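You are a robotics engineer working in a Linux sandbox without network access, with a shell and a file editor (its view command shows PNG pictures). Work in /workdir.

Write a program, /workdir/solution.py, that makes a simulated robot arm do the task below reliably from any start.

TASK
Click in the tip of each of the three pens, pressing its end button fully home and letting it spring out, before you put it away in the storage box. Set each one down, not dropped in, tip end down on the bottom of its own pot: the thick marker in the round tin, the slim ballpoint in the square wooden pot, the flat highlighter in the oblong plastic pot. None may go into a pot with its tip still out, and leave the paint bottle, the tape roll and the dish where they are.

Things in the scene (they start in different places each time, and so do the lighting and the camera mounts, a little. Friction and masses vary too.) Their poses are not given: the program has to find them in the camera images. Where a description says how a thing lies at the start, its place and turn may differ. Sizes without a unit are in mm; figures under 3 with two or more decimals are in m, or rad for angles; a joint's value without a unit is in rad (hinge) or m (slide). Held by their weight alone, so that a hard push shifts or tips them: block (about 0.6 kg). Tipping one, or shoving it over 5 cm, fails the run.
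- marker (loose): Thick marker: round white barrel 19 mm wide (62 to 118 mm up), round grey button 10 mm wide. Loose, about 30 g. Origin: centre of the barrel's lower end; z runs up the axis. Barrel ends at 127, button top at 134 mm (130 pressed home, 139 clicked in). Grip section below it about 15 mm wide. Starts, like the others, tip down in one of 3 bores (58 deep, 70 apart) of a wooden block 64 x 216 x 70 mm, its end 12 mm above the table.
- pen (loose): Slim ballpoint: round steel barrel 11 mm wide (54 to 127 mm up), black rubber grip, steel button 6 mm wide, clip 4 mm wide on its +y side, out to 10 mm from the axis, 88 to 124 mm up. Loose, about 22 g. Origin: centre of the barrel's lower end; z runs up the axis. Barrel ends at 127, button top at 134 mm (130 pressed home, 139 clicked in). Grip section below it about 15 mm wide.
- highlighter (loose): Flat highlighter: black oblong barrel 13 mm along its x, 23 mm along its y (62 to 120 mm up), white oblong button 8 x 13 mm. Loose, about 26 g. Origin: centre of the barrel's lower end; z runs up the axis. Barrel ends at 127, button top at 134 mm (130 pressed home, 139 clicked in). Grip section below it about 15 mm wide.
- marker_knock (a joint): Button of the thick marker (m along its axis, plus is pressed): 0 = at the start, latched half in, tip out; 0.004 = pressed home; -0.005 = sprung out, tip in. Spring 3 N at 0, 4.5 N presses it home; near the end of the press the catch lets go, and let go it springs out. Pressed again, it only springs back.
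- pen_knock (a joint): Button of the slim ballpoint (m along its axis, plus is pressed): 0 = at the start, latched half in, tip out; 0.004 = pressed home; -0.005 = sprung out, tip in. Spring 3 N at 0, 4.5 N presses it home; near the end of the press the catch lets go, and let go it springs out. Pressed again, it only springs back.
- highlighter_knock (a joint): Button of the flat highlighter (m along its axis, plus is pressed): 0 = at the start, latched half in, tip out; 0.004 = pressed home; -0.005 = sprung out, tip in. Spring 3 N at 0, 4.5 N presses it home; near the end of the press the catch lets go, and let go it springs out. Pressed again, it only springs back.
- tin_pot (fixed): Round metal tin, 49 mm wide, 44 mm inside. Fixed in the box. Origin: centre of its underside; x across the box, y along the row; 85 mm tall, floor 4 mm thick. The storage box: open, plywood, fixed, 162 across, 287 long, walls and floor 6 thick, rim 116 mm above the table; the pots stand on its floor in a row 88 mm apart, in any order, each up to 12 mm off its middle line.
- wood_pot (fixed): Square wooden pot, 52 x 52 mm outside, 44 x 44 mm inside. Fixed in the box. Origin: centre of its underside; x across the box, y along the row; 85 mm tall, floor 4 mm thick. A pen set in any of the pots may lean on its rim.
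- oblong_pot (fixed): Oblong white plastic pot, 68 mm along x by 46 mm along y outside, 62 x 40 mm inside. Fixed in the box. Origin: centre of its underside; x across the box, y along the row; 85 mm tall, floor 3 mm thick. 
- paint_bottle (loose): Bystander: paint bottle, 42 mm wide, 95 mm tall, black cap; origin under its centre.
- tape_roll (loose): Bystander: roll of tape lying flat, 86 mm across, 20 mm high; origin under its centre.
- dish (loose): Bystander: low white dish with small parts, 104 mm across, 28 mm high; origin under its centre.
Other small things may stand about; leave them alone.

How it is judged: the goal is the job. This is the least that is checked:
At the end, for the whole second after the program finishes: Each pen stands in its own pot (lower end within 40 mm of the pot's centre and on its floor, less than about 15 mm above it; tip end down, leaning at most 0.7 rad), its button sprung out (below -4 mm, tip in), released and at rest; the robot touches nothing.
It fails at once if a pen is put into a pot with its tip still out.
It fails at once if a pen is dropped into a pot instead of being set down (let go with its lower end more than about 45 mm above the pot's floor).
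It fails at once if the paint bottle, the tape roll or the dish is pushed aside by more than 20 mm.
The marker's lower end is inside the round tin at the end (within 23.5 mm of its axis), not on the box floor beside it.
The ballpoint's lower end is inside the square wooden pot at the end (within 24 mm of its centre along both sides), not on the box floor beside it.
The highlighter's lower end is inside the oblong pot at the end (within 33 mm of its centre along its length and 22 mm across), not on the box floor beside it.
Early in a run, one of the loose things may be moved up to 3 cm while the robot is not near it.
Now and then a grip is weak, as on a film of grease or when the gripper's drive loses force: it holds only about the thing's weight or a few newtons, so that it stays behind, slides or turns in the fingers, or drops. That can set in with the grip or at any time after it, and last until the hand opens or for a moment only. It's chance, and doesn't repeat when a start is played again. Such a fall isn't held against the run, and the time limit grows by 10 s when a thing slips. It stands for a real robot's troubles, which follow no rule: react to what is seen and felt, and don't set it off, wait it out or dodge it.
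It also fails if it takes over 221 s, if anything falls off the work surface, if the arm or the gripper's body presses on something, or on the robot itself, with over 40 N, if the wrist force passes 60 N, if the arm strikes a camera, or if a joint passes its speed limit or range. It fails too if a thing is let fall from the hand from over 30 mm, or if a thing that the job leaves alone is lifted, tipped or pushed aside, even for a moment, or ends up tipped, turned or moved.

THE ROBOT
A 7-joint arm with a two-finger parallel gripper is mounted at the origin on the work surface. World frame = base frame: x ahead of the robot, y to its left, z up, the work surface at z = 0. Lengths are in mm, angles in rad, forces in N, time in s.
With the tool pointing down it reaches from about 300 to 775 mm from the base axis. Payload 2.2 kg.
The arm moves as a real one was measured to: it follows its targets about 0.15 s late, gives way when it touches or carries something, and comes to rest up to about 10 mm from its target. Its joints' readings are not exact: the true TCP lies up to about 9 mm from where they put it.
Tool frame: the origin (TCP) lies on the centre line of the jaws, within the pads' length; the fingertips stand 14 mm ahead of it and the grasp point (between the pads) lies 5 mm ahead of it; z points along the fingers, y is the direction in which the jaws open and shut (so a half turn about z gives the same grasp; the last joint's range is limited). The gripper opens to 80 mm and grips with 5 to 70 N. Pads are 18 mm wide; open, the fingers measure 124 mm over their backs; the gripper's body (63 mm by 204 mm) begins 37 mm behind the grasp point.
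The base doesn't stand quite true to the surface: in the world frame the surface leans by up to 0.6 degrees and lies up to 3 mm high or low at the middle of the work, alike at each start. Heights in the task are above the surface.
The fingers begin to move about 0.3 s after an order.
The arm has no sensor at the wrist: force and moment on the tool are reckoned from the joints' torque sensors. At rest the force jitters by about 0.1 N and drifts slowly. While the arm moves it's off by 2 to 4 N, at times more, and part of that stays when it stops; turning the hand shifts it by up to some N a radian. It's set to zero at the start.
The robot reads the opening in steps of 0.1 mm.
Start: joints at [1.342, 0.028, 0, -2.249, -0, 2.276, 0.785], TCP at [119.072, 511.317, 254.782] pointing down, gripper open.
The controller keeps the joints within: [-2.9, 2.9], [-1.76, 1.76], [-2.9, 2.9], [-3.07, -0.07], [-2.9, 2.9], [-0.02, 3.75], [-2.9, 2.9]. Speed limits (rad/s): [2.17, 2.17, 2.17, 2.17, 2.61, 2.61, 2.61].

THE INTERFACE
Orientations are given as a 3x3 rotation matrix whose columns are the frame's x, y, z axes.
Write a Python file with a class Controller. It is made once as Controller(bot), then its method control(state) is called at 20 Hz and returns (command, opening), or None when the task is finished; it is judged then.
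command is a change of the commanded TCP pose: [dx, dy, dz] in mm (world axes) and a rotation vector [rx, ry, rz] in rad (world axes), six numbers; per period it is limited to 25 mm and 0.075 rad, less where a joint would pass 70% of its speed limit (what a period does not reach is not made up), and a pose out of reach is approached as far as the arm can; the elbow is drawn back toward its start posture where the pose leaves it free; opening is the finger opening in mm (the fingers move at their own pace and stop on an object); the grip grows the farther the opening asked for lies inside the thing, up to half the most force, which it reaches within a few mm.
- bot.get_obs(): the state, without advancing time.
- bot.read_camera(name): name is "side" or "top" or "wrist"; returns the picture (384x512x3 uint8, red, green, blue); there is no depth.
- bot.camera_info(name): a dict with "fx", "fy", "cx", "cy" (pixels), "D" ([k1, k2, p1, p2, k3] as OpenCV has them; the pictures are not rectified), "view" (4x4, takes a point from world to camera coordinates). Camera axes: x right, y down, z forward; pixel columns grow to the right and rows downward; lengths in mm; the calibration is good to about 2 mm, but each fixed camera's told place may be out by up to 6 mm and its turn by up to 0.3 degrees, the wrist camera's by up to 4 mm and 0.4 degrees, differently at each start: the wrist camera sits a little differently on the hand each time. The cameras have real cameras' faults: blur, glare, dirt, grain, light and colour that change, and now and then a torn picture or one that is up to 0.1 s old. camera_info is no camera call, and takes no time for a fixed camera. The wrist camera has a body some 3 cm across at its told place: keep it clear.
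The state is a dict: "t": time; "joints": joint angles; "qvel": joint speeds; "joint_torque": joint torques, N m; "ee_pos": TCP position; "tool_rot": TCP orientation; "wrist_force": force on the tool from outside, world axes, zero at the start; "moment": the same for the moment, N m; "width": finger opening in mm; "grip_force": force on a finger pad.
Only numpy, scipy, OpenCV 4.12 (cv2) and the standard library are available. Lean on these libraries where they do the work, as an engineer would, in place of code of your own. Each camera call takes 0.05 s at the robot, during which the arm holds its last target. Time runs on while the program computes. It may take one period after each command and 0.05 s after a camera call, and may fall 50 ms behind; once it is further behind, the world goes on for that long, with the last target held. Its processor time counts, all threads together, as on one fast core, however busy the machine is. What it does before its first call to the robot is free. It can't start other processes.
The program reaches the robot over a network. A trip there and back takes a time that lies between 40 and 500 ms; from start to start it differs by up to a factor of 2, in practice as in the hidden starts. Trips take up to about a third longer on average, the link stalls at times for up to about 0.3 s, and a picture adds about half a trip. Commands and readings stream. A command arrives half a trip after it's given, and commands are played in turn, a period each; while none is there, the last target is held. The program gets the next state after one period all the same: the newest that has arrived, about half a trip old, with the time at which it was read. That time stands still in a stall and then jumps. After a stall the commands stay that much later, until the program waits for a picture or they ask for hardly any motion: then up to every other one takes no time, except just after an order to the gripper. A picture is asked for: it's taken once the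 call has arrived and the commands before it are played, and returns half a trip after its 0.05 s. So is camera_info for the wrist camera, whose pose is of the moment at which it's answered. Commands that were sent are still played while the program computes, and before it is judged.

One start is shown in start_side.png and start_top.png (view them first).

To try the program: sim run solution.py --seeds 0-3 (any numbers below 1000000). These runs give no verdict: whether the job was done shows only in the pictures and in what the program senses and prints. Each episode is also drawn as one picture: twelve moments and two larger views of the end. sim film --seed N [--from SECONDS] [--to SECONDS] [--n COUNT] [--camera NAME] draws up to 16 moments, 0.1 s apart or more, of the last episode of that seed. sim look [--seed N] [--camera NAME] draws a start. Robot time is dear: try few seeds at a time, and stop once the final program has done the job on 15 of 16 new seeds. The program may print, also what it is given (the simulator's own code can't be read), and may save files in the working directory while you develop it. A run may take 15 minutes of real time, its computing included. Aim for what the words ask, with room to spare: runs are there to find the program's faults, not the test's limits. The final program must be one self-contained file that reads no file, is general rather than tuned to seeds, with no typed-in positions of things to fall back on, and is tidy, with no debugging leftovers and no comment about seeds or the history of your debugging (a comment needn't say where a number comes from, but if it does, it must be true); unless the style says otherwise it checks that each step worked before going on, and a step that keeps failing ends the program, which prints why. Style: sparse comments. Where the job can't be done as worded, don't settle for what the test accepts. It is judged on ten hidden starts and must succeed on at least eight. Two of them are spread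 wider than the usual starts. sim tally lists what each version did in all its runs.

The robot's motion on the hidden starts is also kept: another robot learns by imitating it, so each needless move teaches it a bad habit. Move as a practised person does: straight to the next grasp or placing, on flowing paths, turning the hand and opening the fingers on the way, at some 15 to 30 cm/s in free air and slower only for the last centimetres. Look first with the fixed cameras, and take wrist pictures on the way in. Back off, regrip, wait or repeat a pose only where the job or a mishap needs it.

View /workdir/start_side.png

View /workdir/start_top.png

```bash
cd /workdir; ls -la; sim --help; sim run --help; sim look --help; sim film --help; nproc; python3 -V
```

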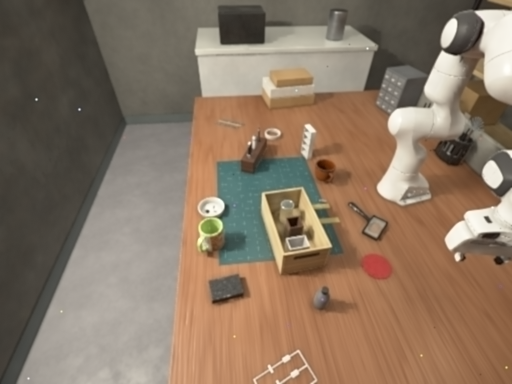

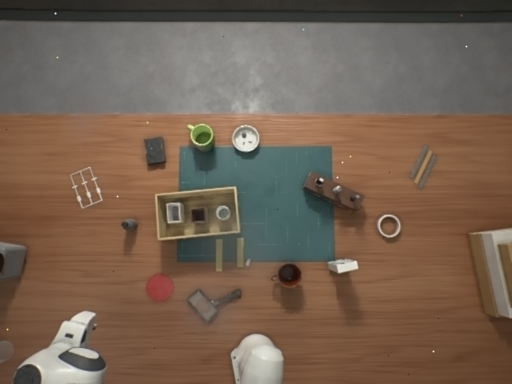

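```text
total 408
drwxr-xr-x  3 agent agent   4096 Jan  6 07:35 .
drwxr-xr-x 23 root  root    4096 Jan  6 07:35 ..
drwxr-xr-x  2 agent agent   4096 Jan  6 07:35 pics
-rw-r--r--  1 agent agent 206699 Jan  1  1970 start_side.png
-rw-r--r--  1 agent agent 193149 Jan  1  1970 start_top.png
usage: sim [-h] {run,look,film,tally} ...

positional arguments:
  {run,look,film,tally}

options:
  -h, --help            show this help message and exit
usage: sim run [-h] [--seeds SEEDS] [--film] program

positional arguments:
  program

options:
  -h, --help     show this help message and exit
  --seeds SEEDS
  --film
usage: sim look [-h] [--seed SEED] [--camera CAMERA]

options:
  -h, --help       show this help message and exit
  --seed SEED
  --camera CAMERA
usage: sim film [-h] [--seed SEED] [--from START] [--to STOP] [--n N]
                [--camera CAMERA]

options:
  -h, --help       show this help message and exit
  --seed SEED
  --from START
  --to STOP
  --n N
  --camera CAMERA
4
Python 3.13.15
```

```bash
cd /workdir; mkdir -p data; cat > probe.py <<'E'
import numpy as np, cv2, pickle, time, os
class Controller:
    def __init__(s, bot):
        s.bot=bot
        d={}
        for n in ('top','side','wrist'):
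            t=bot.get_obs()['t']
            d[n]=(bot.read_camera(n), bot.camera_info(n))
            print(n,t,bot.get_obs()['t'])
        d['obs']=bot.get_obs()
        np.set_printoptions(precision=4,suppress=True)
        for n in ('top','side','wrist'): print(n,d[n][1], np.linalg.inv(np.array(d[n][1]['view'])))
        print(d['obs'])
        k=len(os.listdir('data'))
        pickle.dump(d,open('data/p%d.pkl'%k,'wb'))
    def control(s,st): return None
E
sim run probe.py --seeds 0; ls data pics; for s in 1 2; do sim look --seed $s; done; sim tally
```

```text
seed 0: ran (4.28 s)
  peaks (forces smoothed over 0.04 s; joint_speed as a share of its limit): {'wrist_N': 0.04, 'joint_speed': 0.0}
  printed:
    top 0.0 0.5833
    side 0.5833 1.3667
    wrist 1.3667 2.725
    top {'fx': 351.8186666666667, 'fy': 351.8186666666667, 'cx': 255.5, 'cy': 191.5, 'D': array([-0.05,  0.06,  0.  ,  0.  ,  0.  ]), 'view': array([[   0.011 ,   -0.9999,   -0.0077,    2.2261],
           [  -0.9879,   -0.0097,   -0.1549,  595.8934],
           [   0.1548,    0.0093,   -0.9879, 1265.3815],
           [   0.    ,    0.    ,    0.    ,    1.    ]])} [[   0.011    -0.9879    0.1548  392.7634]
     [  -0.9999   -0.0097    0.0093   -3.7949]
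     [  -0.0077   -0.1549   -0.9879 1342.3884]
     [   0.        0.        0.        1.    ]]
    side {'fx': 279.75466666666665, 'fy': 279.584, 'cx': 256.57733333333334, 'cy': 195.42533333333333, 'D': array([0., 0., 0., 0., 0.]), 'view': array([[  -0.9886,    0.1504,   -0.0061,  592.3535],
           [   0.1083,    0.6826,   -0.7227,  -40.1988],
           [  -0.1045,   -0.7151,   -0.6911, 1253.5445],
           [   0.    ,    0.    ,    0.    ,    1.    ]])} [[ -0.9886   0.1083  -0.1045 720.9325]
     [  0.1504   0.6826  -0.7151 834.8183]
     [ -0.0061  -0.7227  -0.6911 840.9561]
     [  0.       0.       0.       1.    ]]
    wrist {'fx': 311.93600000000004, 'fy': 311.504, 'cx': 254.85999999999999, 'cy': 191.34, 'D': array([-0.0542,  0.0625,  0.0002,  0.0003, -0.0209]), 'view': array([[  0.974 ,  -0.2266,   0.0002, -15.8961],
           [ -0.2132,  -0.9163,   0.3389, 447.132 ],
           [ -0.0766,  -0.3302,  -0.9408, 515.9648],
           [  0.    ,   0.    ,   0.    ,   1.    ]])} [[  0.974   -0.2132  -0.0766 150.3422]
     [ -0.2266  -0.9163  -0.3302 576.4678]
     [  0.0002   0.3389  -0.9408 333.8885]
     [  0.       0.       0.       1.    ]]
    {'t': 2.725, 'joints': array([ 1.3419,  0.0267,  0.0001, -2.2516,  0.    ,  2.2762,  0.7854]), 'qvel': array([-0.0008, -0.0009, -0.0006, -0.0006, -0.0005, -0.0004, -0.0003]), 'joint_torque': array([  0.2047, -29.7676,   0.299 ,  21.4119,   0.5383,   2.4703,
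             0.0787]), 'ee_pos': array([118.8295, 510.285 , 254.0462]), 'tool_rot': array([[ 0.2268,  0.9739, -0.0005],
           [ 0.9739, -0.2268, -0.002 ],
           [-0.0021, -0.    , -1.    ]]), 'wrist_force': array([ 0.2303, -0.0878, -0.3575]), 'moment': array([-0.0179, -0.0528, -0.0129]), 'grip_force': 0.0, 'width': 80.496}
1 run
data:
p0.pkl

pics:
picture: /workdir/pics/look_1.png
picture: /workdir/pics/look_2.png
version 1, probe.py: 1 runs, on seeds 0; peak wrist force 0 N, highest fall 0 mm, largest shift of a thing to be left alone 0 mm
The program as it stands hasn't run.
```

View /workdir/pics/look_1.png

View /workdir/pics/look_2.png

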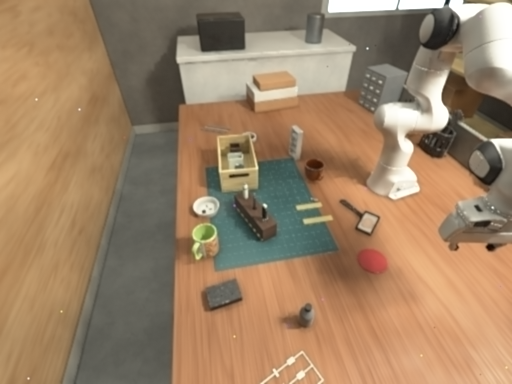

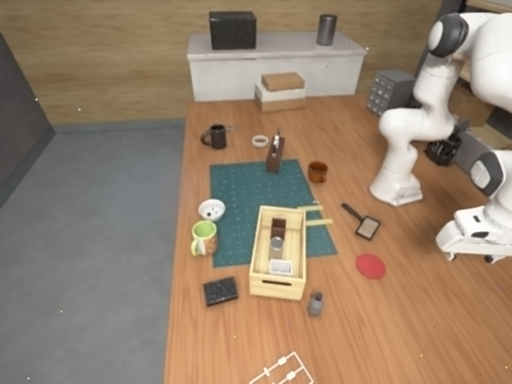

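```bash
cd /workdir; mkdir -p looks; for s in $(seq 0 23); do for c in top side; do sim look --seed $s --camera $c >/tmp/o; cp $(awk '{print $2}' /tmp/o) looks/${c}_$s.png; done; done; cat /tmp/o; python3 -c "
import cv2,numpy as np
for k in range(2):
  ims=[cv2.resize(cv2.imread(f'looks/top_{s}.png')[100:320,100:420],None,fx=1.8,fy=1.8,interpolation=cv2.INTER_CUBIC) for s in range(12*k,12*k+12)]
  cv2.imwrite(f'/tmp/m{k}.png',np.vstack([np.hstack(ims[i:i+3]) for i in range(0,12,3)]))
"
```

View /tmp/m0.png

View /tmp/m1.png

```text
picture: /workdir/pics/look_50.png
```

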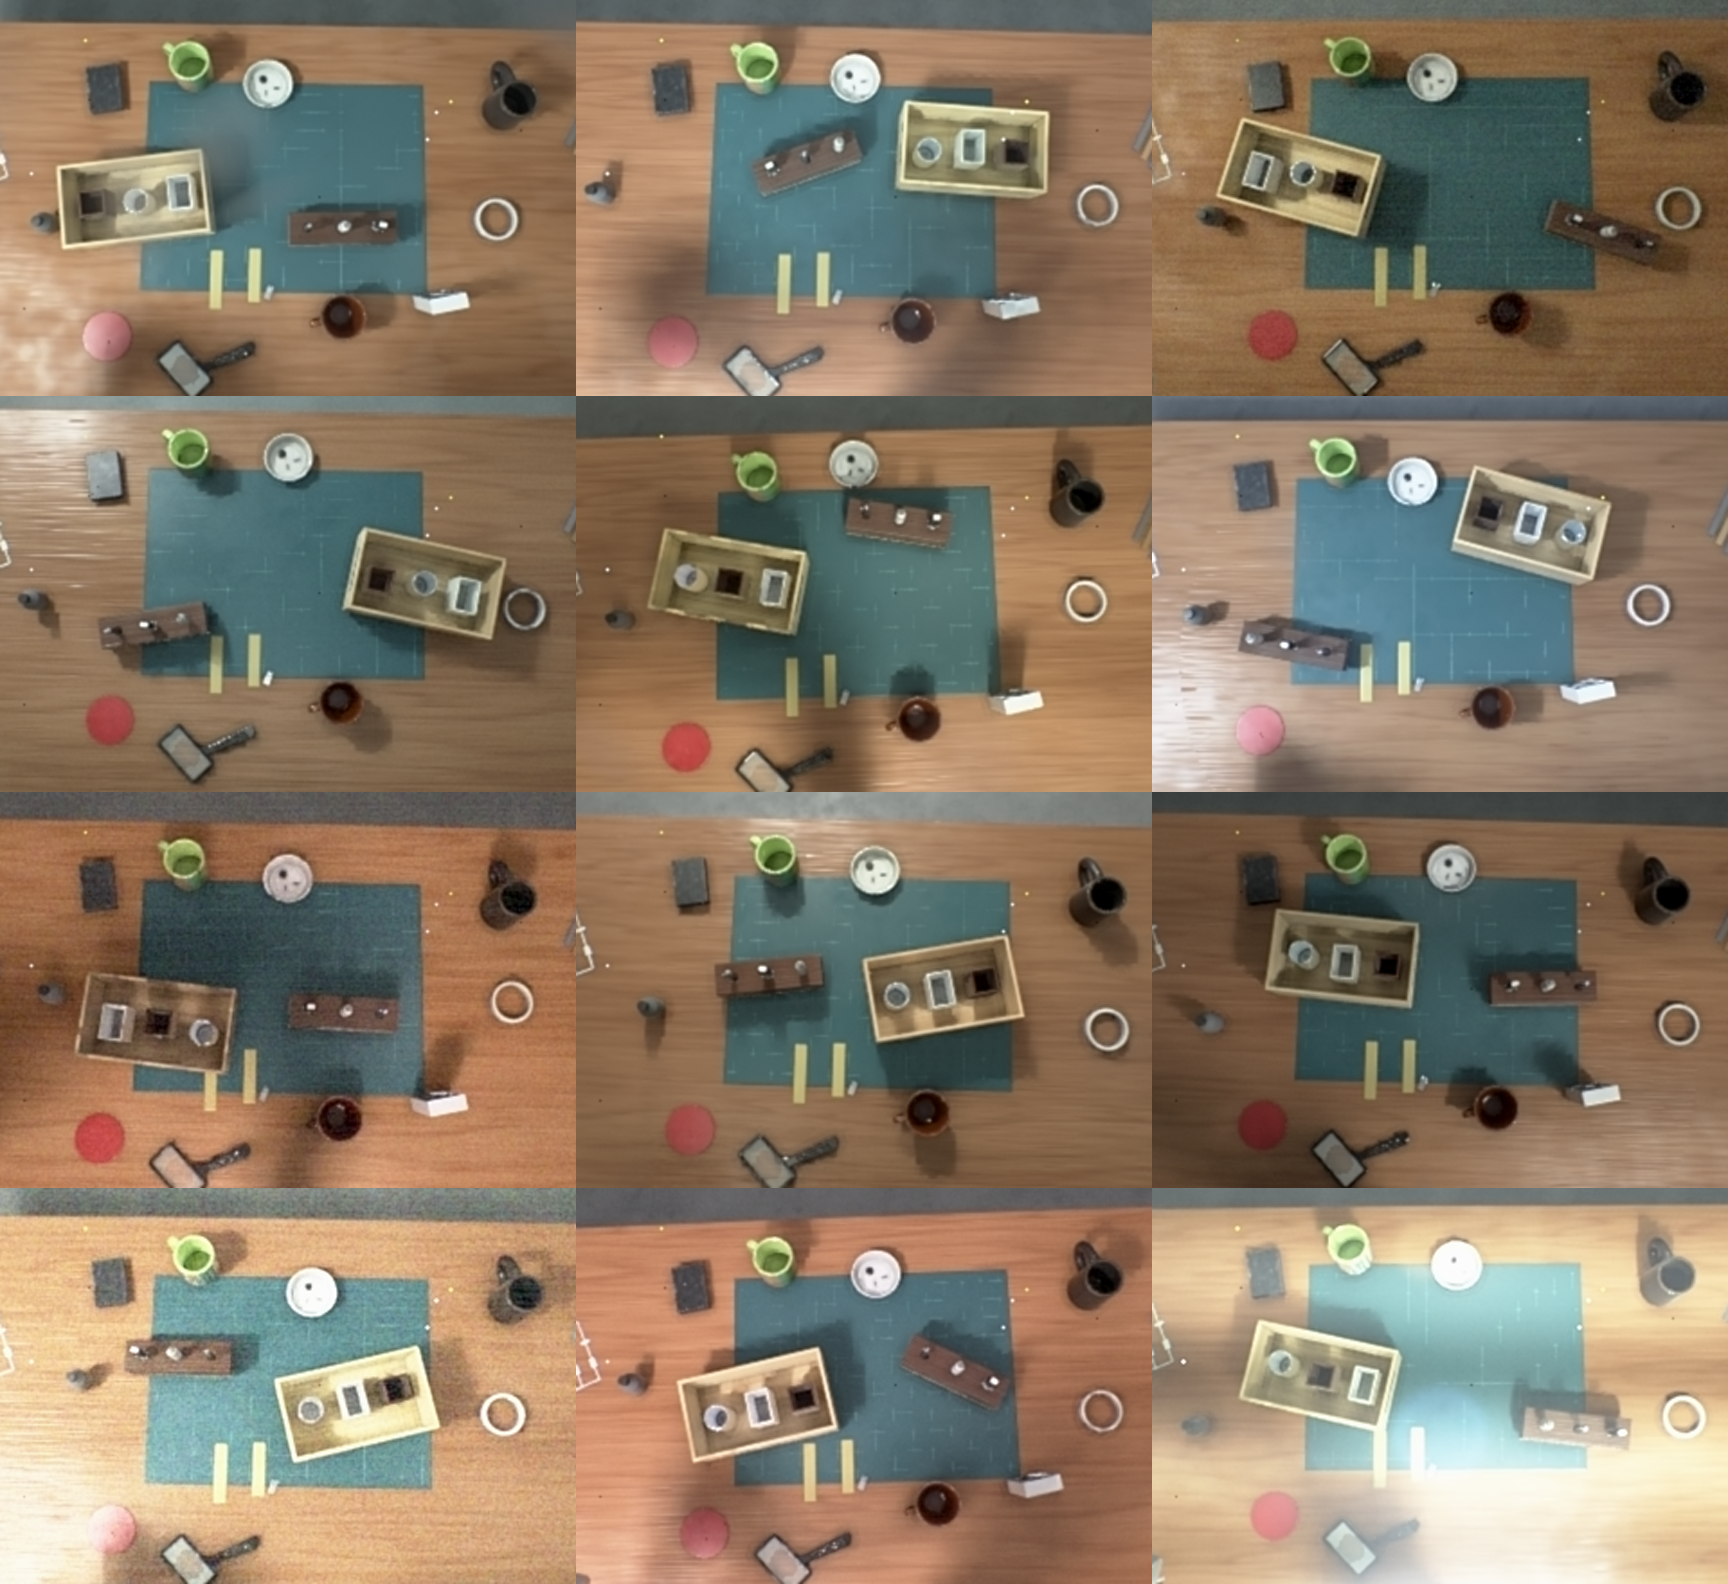

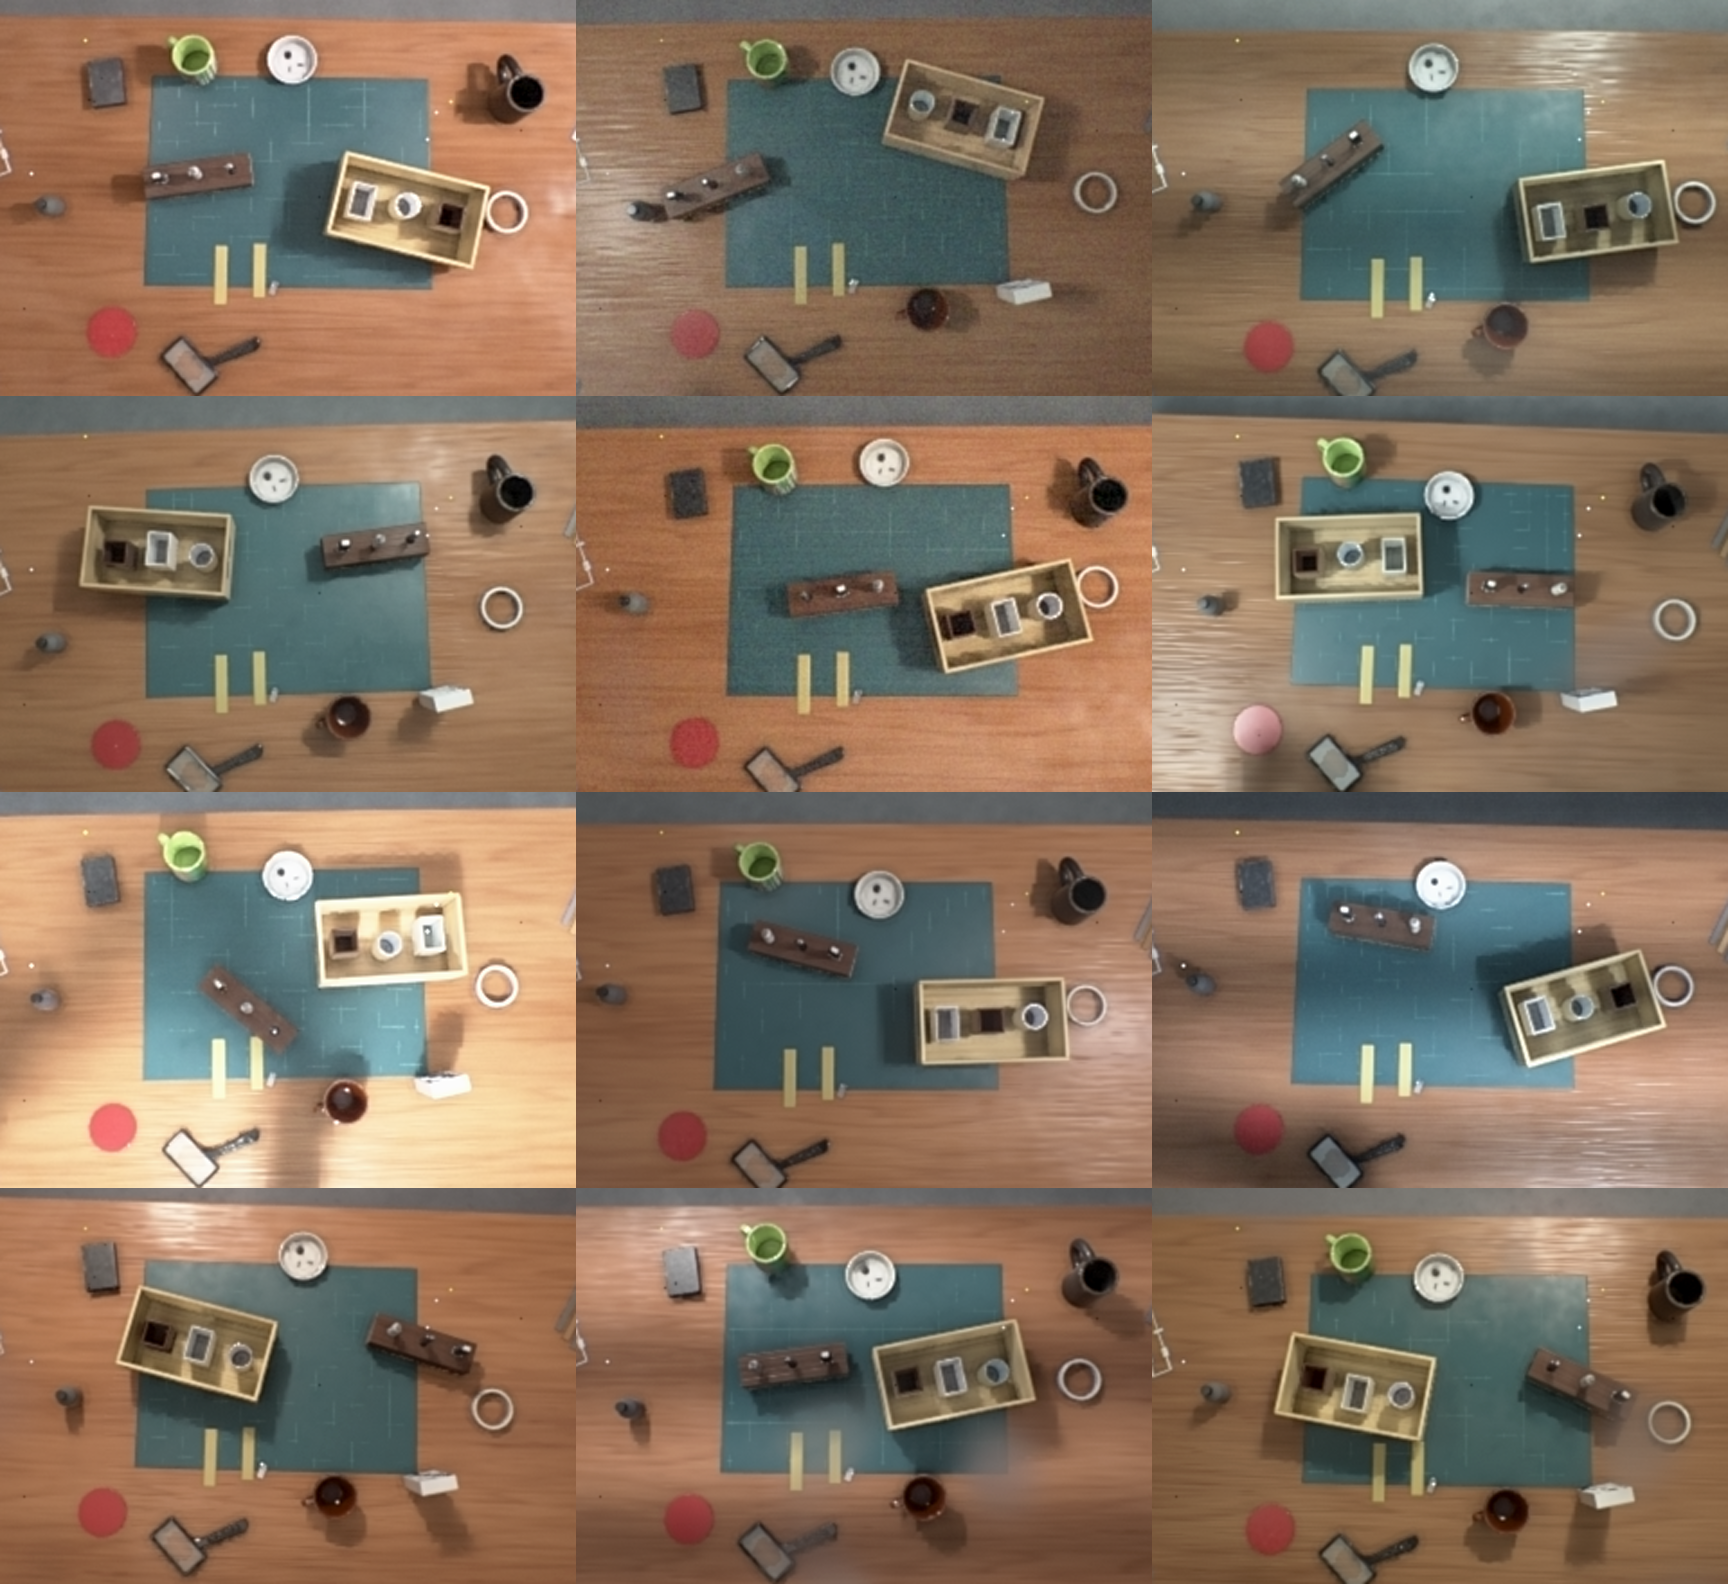

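```bash
cd /workdir; for s in 1 2 6 9 11; do sim look --seed $s --camera wrist >/tmp/o; cp $(awk '{print $2}' /tmp/o) looks/wrist_$s.png; done; python3 -c "
import cv2,numpy as np,pickle
d=pickle.load(open('data/p0.pkl','rb'))
ims=[d['wrist'][0][...,::-1]]+[cv2.imread(f'looks/wrist_{s}.png') for s in (1,2,6,9,11)]
cv2.imwrite('/tmp/m0.png',np.vstack([np.hstack(ims[i:i+3]) for i in range(0,6,3)]))
o=d['obs'];T=np.eye(4);T[:3,:3]=o['tool_rot'];T[:3,3]=o['ee_pos']
np.set_printoptions(precision=4,suppress=True)
print(np.linalg.inv(T)@np.linalg.inv(d['wrist'][1]['view']))
"
```

View /tmp/m0.png

```text
[[  0.0003  -0.9415  -0.337   71.4402]
 [  1.       0.0002   0.0003  15.6795]
 [ -0.0002  -0.337    0.9415 -79.9902]
 [  0.       0.       0.       1.    ]]
```

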